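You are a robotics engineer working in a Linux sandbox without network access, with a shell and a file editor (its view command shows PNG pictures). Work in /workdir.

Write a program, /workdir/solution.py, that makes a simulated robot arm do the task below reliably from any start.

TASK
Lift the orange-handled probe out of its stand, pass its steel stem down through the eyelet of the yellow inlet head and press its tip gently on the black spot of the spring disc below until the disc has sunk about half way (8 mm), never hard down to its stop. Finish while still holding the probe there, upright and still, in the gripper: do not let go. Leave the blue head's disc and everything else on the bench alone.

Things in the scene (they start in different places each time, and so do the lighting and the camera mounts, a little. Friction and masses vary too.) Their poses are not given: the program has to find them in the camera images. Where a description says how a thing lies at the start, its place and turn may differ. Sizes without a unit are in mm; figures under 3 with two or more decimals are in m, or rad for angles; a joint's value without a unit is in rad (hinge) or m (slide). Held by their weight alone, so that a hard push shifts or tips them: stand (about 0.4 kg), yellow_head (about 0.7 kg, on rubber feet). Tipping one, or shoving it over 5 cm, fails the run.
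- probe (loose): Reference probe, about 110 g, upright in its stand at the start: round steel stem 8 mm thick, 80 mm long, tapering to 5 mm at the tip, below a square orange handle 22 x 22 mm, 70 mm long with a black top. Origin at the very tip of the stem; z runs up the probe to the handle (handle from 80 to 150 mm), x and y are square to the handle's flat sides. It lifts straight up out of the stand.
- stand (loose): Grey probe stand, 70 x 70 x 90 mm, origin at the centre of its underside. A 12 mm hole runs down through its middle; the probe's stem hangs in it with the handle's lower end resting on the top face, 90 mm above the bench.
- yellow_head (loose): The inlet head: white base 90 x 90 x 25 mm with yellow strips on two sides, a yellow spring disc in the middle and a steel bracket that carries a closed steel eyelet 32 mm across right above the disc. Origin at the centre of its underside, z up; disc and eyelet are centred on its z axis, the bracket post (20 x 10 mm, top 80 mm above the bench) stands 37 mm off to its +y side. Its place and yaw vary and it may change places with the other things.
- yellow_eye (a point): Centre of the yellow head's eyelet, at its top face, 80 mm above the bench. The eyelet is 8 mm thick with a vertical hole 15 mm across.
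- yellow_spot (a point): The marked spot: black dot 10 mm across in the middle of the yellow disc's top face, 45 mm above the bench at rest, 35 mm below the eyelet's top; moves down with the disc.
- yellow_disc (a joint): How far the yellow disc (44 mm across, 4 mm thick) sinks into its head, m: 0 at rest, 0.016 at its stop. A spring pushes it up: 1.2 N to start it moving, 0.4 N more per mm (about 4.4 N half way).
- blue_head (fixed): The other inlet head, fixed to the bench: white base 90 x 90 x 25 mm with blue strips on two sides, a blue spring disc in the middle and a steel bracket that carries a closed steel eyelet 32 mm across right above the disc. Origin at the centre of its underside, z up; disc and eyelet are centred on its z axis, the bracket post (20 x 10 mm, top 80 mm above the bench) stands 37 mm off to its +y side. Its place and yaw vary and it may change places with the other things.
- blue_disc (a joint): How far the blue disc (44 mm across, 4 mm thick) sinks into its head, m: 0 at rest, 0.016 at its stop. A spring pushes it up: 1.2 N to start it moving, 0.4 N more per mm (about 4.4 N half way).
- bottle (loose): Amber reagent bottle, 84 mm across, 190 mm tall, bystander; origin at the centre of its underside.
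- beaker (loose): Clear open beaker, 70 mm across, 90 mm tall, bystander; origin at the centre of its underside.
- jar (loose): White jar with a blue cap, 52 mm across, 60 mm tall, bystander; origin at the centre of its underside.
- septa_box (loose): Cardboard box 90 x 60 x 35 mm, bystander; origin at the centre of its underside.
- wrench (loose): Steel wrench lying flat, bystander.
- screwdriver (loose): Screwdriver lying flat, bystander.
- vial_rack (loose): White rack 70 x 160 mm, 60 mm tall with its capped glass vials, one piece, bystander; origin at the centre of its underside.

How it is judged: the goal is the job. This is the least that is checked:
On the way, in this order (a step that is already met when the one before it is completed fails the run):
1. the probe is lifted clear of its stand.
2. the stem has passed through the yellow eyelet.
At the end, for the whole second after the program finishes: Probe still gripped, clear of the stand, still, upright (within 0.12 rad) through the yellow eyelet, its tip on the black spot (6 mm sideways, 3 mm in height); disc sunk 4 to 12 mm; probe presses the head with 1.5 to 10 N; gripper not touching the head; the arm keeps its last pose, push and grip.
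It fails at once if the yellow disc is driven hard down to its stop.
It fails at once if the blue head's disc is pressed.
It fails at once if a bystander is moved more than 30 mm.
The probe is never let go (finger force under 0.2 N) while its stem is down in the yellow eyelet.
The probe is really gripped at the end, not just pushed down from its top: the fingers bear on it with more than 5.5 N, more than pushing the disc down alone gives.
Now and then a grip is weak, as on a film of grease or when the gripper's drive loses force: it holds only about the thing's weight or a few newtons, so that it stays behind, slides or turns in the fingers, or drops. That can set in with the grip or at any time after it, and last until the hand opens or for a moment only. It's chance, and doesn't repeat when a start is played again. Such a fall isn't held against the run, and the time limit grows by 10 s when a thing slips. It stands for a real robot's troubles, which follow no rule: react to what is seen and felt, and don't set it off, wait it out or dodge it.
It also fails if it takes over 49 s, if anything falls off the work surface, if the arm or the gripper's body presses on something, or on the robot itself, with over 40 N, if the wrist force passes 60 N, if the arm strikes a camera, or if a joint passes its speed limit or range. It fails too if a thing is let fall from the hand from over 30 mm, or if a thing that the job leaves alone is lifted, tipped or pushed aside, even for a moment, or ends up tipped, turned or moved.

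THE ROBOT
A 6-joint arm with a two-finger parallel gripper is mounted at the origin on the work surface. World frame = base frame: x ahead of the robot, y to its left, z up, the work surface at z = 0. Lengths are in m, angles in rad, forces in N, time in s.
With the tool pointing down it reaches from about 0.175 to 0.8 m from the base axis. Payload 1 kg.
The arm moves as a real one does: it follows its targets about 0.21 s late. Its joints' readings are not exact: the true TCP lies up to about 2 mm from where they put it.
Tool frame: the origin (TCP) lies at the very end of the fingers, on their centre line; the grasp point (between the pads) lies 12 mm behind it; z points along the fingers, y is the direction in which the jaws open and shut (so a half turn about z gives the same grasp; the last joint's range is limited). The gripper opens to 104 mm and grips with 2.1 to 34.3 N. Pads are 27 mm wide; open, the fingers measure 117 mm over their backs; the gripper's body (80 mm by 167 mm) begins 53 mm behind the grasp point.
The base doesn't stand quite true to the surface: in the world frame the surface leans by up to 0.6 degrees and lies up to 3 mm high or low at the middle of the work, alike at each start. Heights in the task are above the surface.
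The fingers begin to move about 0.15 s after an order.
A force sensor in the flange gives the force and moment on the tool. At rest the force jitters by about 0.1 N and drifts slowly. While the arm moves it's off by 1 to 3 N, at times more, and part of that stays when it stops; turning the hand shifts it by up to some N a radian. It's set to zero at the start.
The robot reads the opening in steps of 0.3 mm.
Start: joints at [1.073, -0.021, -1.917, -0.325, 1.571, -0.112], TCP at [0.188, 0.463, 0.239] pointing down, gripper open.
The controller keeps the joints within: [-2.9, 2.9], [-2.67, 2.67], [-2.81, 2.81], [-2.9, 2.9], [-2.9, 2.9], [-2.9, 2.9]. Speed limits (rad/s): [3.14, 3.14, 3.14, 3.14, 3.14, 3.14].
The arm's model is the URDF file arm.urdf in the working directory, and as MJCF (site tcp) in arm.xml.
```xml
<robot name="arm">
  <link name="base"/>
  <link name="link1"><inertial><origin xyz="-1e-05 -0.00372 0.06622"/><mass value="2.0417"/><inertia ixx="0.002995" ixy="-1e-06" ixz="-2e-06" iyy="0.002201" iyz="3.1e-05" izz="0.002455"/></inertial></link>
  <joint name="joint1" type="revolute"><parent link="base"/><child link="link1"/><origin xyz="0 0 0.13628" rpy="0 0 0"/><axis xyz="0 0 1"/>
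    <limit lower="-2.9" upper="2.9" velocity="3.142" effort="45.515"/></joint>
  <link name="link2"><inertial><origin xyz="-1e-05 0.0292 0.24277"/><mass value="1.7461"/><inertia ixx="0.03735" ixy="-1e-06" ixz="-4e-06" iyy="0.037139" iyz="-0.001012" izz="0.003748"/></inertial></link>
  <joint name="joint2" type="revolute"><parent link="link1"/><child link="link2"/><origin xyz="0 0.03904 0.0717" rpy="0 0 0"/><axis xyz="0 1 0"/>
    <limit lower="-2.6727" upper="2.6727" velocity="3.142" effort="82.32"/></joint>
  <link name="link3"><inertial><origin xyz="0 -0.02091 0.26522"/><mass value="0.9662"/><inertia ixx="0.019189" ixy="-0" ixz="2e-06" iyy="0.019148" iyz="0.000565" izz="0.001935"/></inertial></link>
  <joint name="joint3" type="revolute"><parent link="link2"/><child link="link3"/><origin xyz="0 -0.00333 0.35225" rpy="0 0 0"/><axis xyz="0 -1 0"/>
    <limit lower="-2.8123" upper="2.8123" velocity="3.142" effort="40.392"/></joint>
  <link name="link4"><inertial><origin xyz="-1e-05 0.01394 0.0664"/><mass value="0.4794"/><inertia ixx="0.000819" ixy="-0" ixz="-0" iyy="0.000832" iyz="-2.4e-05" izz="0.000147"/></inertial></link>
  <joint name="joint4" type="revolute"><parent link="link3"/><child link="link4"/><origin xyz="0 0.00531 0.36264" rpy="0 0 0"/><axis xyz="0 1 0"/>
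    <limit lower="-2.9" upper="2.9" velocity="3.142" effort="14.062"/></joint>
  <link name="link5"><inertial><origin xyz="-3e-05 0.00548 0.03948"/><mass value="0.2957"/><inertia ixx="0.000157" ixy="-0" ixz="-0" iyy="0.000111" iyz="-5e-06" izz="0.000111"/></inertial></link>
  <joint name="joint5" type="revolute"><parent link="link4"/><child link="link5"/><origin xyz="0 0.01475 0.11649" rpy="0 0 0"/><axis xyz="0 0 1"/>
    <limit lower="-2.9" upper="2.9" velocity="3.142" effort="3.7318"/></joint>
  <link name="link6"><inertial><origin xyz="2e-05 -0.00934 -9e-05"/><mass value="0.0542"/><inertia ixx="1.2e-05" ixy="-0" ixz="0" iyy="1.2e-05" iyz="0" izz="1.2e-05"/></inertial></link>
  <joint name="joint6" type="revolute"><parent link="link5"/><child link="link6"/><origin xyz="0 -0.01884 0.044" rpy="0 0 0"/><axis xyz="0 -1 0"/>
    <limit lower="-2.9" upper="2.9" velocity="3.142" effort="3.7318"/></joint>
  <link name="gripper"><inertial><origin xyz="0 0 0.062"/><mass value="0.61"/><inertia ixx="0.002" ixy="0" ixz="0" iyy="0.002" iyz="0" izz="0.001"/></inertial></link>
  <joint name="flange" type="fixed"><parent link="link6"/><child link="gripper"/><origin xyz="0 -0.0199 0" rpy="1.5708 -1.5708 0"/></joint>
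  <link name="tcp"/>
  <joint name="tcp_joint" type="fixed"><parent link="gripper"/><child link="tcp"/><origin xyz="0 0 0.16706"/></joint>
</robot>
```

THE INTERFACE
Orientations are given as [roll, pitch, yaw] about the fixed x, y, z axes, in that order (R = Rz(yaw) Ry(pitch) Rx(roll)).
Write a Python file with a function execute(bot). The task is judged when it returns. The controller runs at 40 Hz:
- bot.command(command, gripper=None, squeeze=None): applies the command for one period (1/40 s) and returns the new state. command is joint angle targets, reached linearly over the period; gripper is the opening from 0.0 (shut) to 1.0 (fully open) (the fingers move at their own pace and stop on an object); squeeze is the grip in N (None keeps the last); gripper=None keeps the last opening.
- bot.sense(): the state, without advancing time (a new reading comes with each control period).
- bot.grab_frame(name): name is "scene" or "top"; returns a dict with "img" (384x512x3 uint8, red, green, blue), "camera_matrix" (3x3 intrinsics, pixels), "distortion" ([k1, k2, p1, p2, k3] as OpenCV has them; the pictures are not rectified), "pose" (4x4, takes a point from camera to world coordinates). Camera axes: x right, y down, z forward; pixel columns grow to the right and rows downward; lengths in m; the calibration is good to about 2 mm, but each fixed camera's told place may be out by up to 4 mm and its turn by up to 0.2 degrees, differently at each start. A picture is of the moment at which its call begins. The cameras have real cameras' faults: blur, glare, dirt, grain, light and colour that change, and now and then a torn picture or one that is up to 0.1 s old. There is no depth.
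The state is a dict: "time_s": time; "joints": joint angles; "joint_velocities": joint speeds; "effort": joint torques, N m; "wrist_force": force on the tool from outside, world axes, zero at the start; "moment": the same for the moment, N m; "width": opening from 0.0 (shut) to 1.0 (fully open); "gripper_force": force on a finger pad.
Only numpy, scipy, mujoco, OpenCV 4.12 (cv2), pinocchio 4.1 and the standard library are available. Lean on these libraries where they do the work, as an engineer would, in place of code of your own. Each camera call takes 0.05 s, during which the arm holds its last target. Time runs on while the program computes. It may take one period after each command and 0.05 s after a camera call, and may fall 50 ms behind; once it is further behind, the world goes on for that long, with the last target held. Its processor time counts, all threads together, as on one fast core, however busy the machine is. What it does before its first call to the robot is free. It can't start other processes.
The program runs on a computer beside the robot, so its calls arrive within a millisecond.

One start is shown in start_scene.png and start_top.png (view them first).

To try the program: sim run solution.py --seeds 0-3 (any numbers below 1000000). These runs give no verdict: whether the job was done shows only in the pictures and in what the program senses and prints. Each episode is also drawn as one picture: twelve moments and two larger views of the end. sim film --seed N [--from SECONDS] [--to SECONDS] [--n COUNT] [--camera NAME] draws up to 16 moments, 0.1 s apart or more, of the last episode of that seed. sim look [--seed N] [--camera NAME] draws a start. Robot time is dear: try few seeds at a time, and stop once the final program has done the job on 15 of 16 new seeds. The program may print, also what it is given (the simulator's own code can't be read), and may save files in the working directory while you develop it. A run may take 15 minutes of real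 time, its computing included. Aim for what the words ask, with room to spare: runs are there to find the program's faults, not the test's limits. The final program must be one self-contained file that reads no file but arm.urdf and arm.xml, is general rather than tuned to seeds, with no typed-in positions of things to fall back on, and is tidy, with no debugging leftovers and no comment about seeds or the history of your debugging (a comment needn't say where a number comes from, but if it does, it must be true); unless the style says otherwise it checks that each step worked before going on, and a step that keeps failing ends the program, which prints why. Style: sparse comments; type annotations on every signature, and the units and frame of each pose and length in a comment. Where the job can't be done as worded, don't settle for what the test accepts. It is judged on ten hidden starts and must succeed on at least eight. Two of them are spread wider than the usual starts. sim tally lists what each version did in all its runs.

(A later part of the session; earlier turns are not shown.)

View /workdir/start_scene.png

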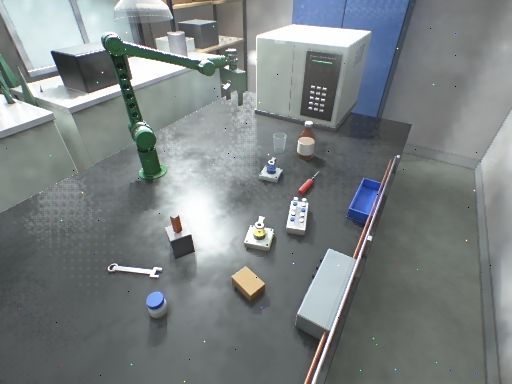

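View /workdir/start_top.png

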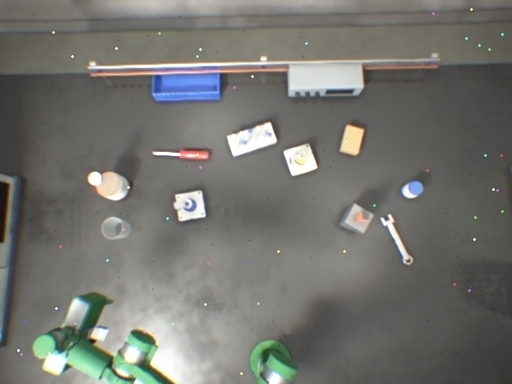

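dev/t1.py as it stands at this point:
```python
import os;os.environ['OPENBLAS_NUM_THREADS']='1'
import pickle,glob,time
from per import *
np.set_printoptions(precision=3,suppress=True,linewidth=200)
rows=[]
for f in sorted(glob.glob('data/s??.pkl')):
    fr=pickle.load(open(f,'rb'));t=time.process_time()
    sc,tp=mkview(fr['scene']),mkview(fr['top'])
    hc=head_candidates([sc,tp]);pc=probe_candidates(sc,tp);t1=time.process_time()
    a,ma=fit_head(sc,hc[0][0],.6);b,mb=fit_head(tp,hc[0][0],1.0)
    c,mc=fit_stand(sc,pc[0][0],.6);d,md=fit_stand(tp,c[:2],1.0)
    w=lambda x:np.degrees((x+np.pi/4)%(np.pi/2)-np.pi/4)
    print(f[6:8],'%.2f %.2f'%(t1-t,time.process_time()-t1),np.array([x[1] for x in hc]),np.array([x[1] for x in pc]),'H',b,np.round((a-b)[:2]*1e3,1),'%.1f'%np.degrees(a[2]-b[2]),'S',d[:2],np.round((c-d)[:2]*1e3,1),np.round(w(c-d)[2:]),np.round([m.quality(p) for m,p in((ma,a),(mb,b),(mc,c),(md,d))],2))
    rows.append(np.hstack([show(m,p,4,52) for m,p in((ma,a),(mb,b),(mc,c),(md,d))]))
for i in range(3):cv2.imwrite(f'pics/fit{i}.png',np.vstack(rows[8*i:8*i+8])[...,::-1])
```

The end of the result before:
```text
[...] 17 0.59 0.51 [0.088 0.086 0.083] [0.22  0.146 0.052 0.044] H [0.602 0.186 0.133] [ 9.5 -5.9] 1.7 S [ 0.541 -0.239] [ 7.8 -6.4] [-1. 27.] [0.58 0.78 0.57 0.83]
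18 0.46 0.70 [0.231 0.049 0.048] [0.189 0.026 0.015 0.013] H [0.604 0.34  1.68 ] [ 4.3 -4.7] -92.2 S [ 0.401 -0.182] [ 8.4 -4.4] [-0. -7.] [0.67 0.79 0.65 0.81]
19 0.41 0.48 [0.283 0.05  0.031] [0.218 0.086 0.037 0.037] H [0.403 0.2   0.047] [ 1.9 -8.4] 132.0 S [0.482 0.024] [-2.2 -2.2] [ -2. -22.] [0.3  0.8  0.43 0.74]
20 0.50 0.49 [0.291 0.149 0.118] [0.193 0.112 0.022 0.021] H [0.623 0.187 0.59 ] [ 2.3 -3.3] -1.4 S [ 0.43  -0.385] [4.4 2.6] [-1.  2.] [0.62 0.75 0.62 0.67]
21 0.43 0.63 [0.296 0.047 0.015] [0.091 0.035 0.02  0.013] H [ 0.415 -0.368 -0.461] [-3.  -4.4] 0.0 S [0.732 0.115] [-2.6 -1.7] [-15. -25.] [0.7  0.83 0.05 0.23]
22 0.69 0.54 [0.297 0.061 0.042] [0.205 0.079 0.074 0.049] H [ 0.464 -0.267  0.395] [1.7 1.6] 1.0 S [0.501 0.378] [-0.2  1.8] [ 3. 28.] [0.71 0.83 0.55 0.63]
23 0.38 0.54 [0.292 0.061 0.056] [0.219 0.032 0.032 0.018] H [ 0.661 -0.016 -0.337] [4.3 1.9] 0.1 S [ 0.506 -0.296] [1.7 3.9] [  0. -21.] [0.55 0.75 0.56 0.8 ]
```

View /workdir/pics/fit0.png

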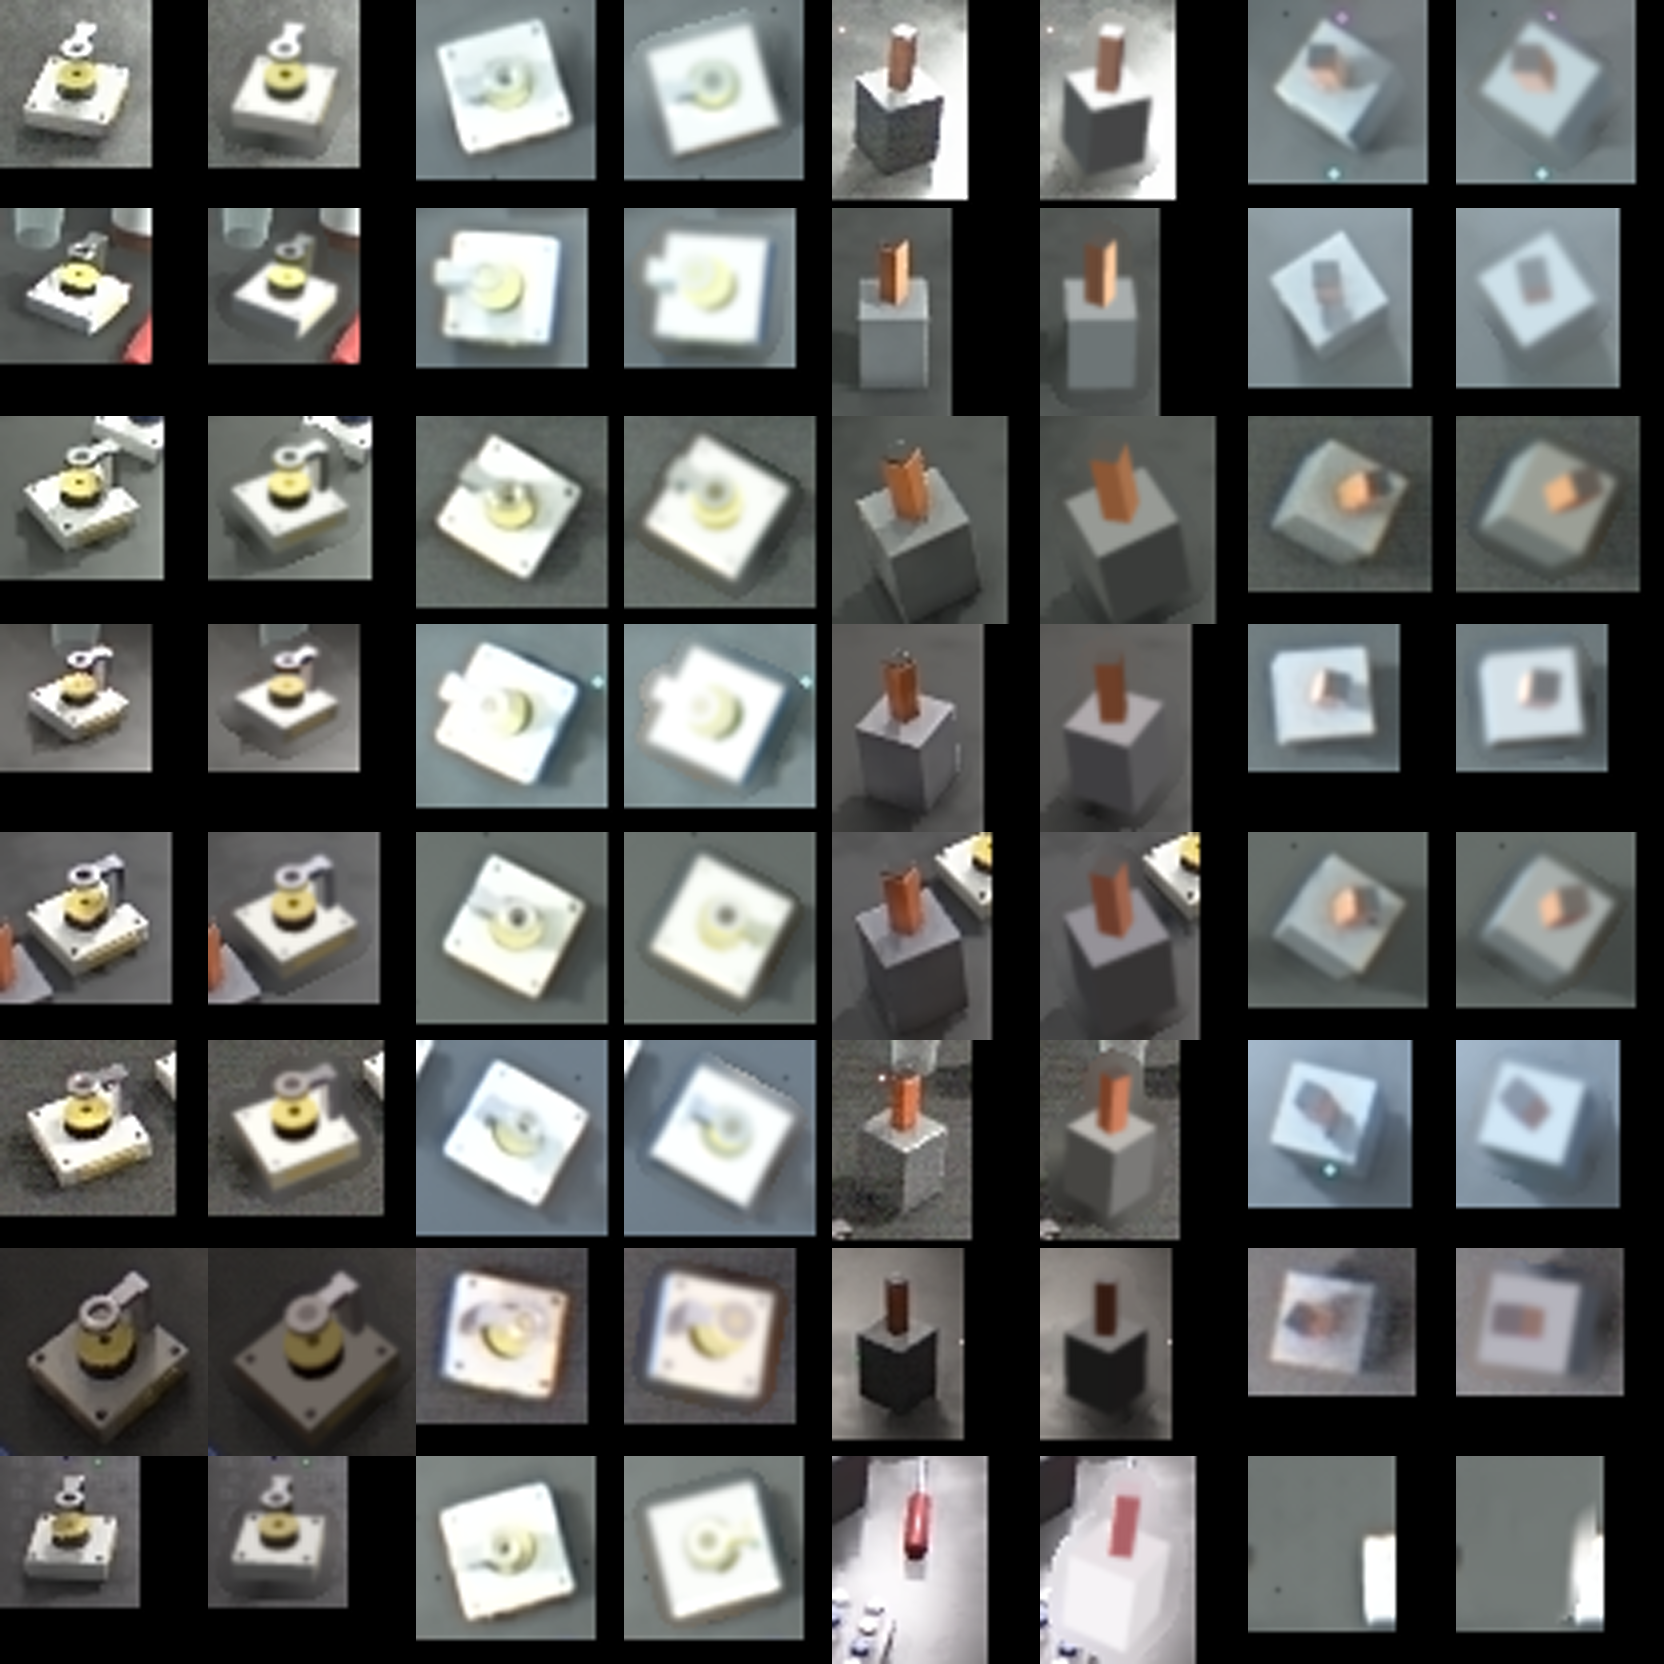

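```bash
cd /workdir; cat >> dev/per.py <<'E'

def squareness(view,z,side):
    lum=view.on_plane(np.log(view.img.mean(2)+20),z)
    lum=cv2.GaussianBlur(lum,(0,0),0.8)
    gx,gy=np.gradient(lum)
    best=np.zeros_like(lum)
    n=int(side/2/CELL)
    i,j=np.mgrid[-n:n+1,-n:n+1]
    edges=[]
    for a in np.arange(18)*np.pi/18:
        c,s=np.cos(a),np.sin(a)
        k=(np.clip(1-np.abs(c*i+s*j),0,1)*(np.abs(c*j-s*i)<0.85*n)).astype(np.float32)
        e=np.abs(cv2.filter2D((c*gx+s*gy).astype(np.float32),-1,k/k.sum()))
        e=e/(e+0.03)
        edges.append([cv2.warpAffine(e,np.array([[1,0,s*d],[0,1,c*d]]),e.shape[::-1]) for d in (side/2/CELL,-side/2/CELL)])
    edges=np.array(edges)
    four=np.concatenate([edges[:9],edges[9:]],1)
    return (0.5*(four.mean(1)+four.min(1))).max(0)

def probe_candidates(scene,top):
    img=cv2.medianBlur(scene.img,3)
    r,g,b=cv2.split(img)
    thin=lambda o:cv2.morphologyEx(o/(r+40),cv2.MORPH_TOPHAT,np.ones((1,13),np.uint8))
    o=np.minimum(thin(r-g),1.5*thin(g-b))
    maps=[scene.on_plane(o,z) for z in (0.1,0.112,0.124,0.136,0.148)]
    s=0.5*(np.mean(maps,0)+np.min(maps,0))
    s=cv2.dilate(s,np.ones((5,5),np.uint8))
    a=squareness(top,.09,.07)
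    return peaks(np.minimum(s,0.12)*a**2*10,3)
def head_candidates(views):
    white=0;yellow=0
    for v in views:
        img=cv2.medianBlur(v.img,3)
        r,g,b=cv2.split(img)
        y=(np.minimum(r,g)-b)/(img.max(2)+30)
        yellow=yellow+ring(v.on_plane(y,0.045),0,0.02)-ring(v.on_plane(y,0.025),0.032,0.042)
    yellow=cv2.dilate(yellow,np.ones((3,3),np.uint8))
    return peaks(squareness(views[1],.025,.09)**3*np.minimum(yellow,0.15)*10,3)
E
sed -i 's/,\.6)/,.45)/g; s/,1\.0)/,.75)/g; s/fit_stand(tp,c\[:2\]/fit_stand(tp,pc[0][0]/' dev/t1.py; python3 dev/t1.py
```

View /workdir/pics/fit1.png

View /workdir/pics/fit2.png

```text
00 1.78 0.56 [0.897 0.397 0.281] [0.667 0.07  0.046] H [0.492 0.028 0.263] [-7.7  1.3] 1.1 S [0.596 0.201] [-5.8  2.9] [-4. 18.] [0.74 0.83 0.74 0.61]
01 2.02 0.39 [0.805 0.255 0.245] [0.73  0.118 0.066] H [ 0.587  0.314 -0.109] [ 4.8 -9.5] -0.6 S [0.537 0.069] [ 4.4 -6.6] [  0. -14.] [0.79 0.82 0.72 0.73]
02 1.00 0.52 [0.964 0.576 0.444] [0.589 0.074 0.071] H [0.568 0.087 2.609] [-5.3 -0.2] -179.3 S [ 0.534 -0.281] [ -9.  -10.6] [-2. 30.] [0.67 0.79 0.6  0.62]
03 1.08 0.43 [0.74  0.385 0.304] [0.738 0.102 0.093] H [ 0.474  0.318 -0.412] [ 1.3 -5.9] 3.0 S [ 0.459 -0.093] [1.7 0.5] [ 1. 31.] [0.68 0.78 0.64 0.83]
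04 0.93 0.41 [0.987 0.446 0.36 ] [0.745 0.092 0.059] H [ 0.484 -0.04   2.733] [0.5 0. ] -177.8 S [ 0.51  -0.207] [1.7 2.1] [-1. -1.] [0.68 0.84 0.67 0.78]
05 0.91 0.43 [0.888 0.332 0.233] [0.695 0.11  0.065] H [ 0.497 -0.128 -0.532] [ 2.3 -4.6] 0.6 S [0.557 0.211] [ 1.3 -2.3] [ 3. 12.] [0.77 0.84 0.47 0.66]
06 0.91 0.56 [1.025 0.452 0.342] [0.546 0.113 0.092] H [ 0.585 -0.379 -0.203] [1.8 2.1] 0.8 S [0.396 0.276] [ 2.5 -1.6] [ -2. -45.] [0.69 0.86 0.79 0.51]
07 0.93 0.38 [0.905 0.374 0.272] [0.355 0.053 0.053] H [0.41  0.109 0.36 ] [0.8 0.6] 0.1 S [0.615 0.228] [4.  2.1] [  1. -23.] [0.69 0.82 0.69 0.66]
08 0.91 0.45 [0.96  0.565 0.37 ] [0.543 0.215 0.201] H [0.363 0.289 2.999] [ 11.9 -11.7] -179.3 S [ 0.464 -0.204] [ 14.9 -18.3] [-0. 24.] [0.7  0.76 0.59 0.74]
09 0.95 0.63 [0.796 0.245 0.178] [0.689 0.135 0.038] H [ 0.462 -0.079  5.218] [-7.6 -0. ] -269.9 S [0.379 0.324] [-8.5  5.2] [-3. 35.] [0.78 0.82 0.61 0.66]
10 1.05 0.42 [0.868 0.34  0.177] [0.776 0.18  0.088] H [ 0.599 -0.044  0.406] [1.4 3.4] 0.5 S [0.4   0.241] [1.6 3. ] [ -8. -42.] [0.72 0.86 0.56 0.66]
11 1.11 0.44 [0.403 0.15  0.132] [0.471 0.035 0.034] H [ 0.433  0.166 -0.451] [ 2.8 -8.1] 0.5 S [ 0.577 -0.275] [ 1.8 -2.9] [ -2. -16.] [0.71 0.79 0.61 0.72]
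12 0.91 0.44 [0.843 0.287 0.228] [0.681 0.109 0.098] H [ 0.577  0.036 -0.492] [ 1.6 -7.1] 1.1 S [0.637 0.247] [ 4.3 -7.9] [ 3. 20.] [0.73 0.84 0.57 0.53]
13 0.90 0.42 [1.025 0.301 0.266] [0.68  0.114 0.096] H [ 0.575 -0.065  2.548] [-2.6 -3.9] -178.3 S [0.487 0.318] [-0.1 -5.3] [1. 7.] [0.7  0.81 0.56 0.64]
14 0.91 0.56 [0.592 0.568 0.391] [0.835 0.094 0.092] H [ 0.591 -0.213  3.461] [-4.6 -6.5] -250.5 S [ 0.435 -0.057] [ 1.  -2.2] [-0.  3.] [0.33 0.48 0.59 0.76]
15 1.02 0.48 [0.716 0.385 0.283] [0.785 0.126 0.122] H [ 0.578  0.289 -0.198] [ 2.8 -0.8] -1.8 S [ 0.605 -0.218] [ 3.  -3.3] [ -2. -27.] [0.73 0.73 0.63 0.77]
16 1.05 0.48 [0.98  0.389 0.195] [0.385 0.102 0.063] H [ 0.507 -0.09   0.42 ] [4.9 1.9] 90.9 S [0.569 0.345] [7.5 4.9] [ 1. 14.] [0.58 0.83 0.41 0.59]
17 0.91 0.43 [0.763 0.731 0.303] [0.504 0.096 0.042] H [ 0.546 -0.245  1.395] [1.9 0.3] -122.4 S [ 0.541 -0.238] [ 7.3 -6.6] [-1. 24.] [0.4  0.74 0.59 0.84]
18 0.92 0.35 [0.286 0.213 0.189] [0.653 0.048 0.042] H [0.604 0.34  0.104] [ 3.7 -3.9] -2.5 S [ 0.401 -0.182] [ 8.3 -4.4] [-1. -7.] [0.68 0.79 0.69 0.83]
19 1.03 0.67 [0.952 0.334 0.24 ] [0.823 0.117 0.057] H [0.403 0.201 0.052] [0.6 2.5] 127.1 S [0.482 0.024] [-2.2 -2.1] [ -2. -20.] [0.34 0.8  0.44 0.76]
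20 1.07 0.54 [0.892 0.464 0.395] [0.522 0.22  0.103] H [0.623 0.188 2.155] [ 2.2 -3.3] -92.1 S [ 0.428 -0.358] [  6.1 -23.4] [-3.  9.] [0.65 0.77 0.62 0.67]
21 0.95 0.57 [0.997 0.271 0.195] [0.105 0.087 0.043] H [ 0.415 -0.368 -0.463] [-3.2 -4.2] 0.3 S [ 0.479 -0.386] [-15.1 -24.8] [  2. -25.] [0.7  0.85 0.33 0.46]
22 0.93 0.48 [0.938 0.349 0.321] [0.725 0.246 0.112] H [ 0.464 -0.267  0.393] [1.5 2. ] 1.3 S [0.501 0.378] [-8.1 -3.4] [ 19. -33.] [0.71 0.84 0.44 0.64]
23 0.92 0.52 [1.006 0.453 0.38 ] [0.672 0.107 0.041] H [ 0.666 -0.017 -0.343] [-0.7  2.7] 1.5 S [ 0.506 -0.295] [1.1 3.7] [ -1. -14.] [0.54 0.81 0.57 0.81]
```

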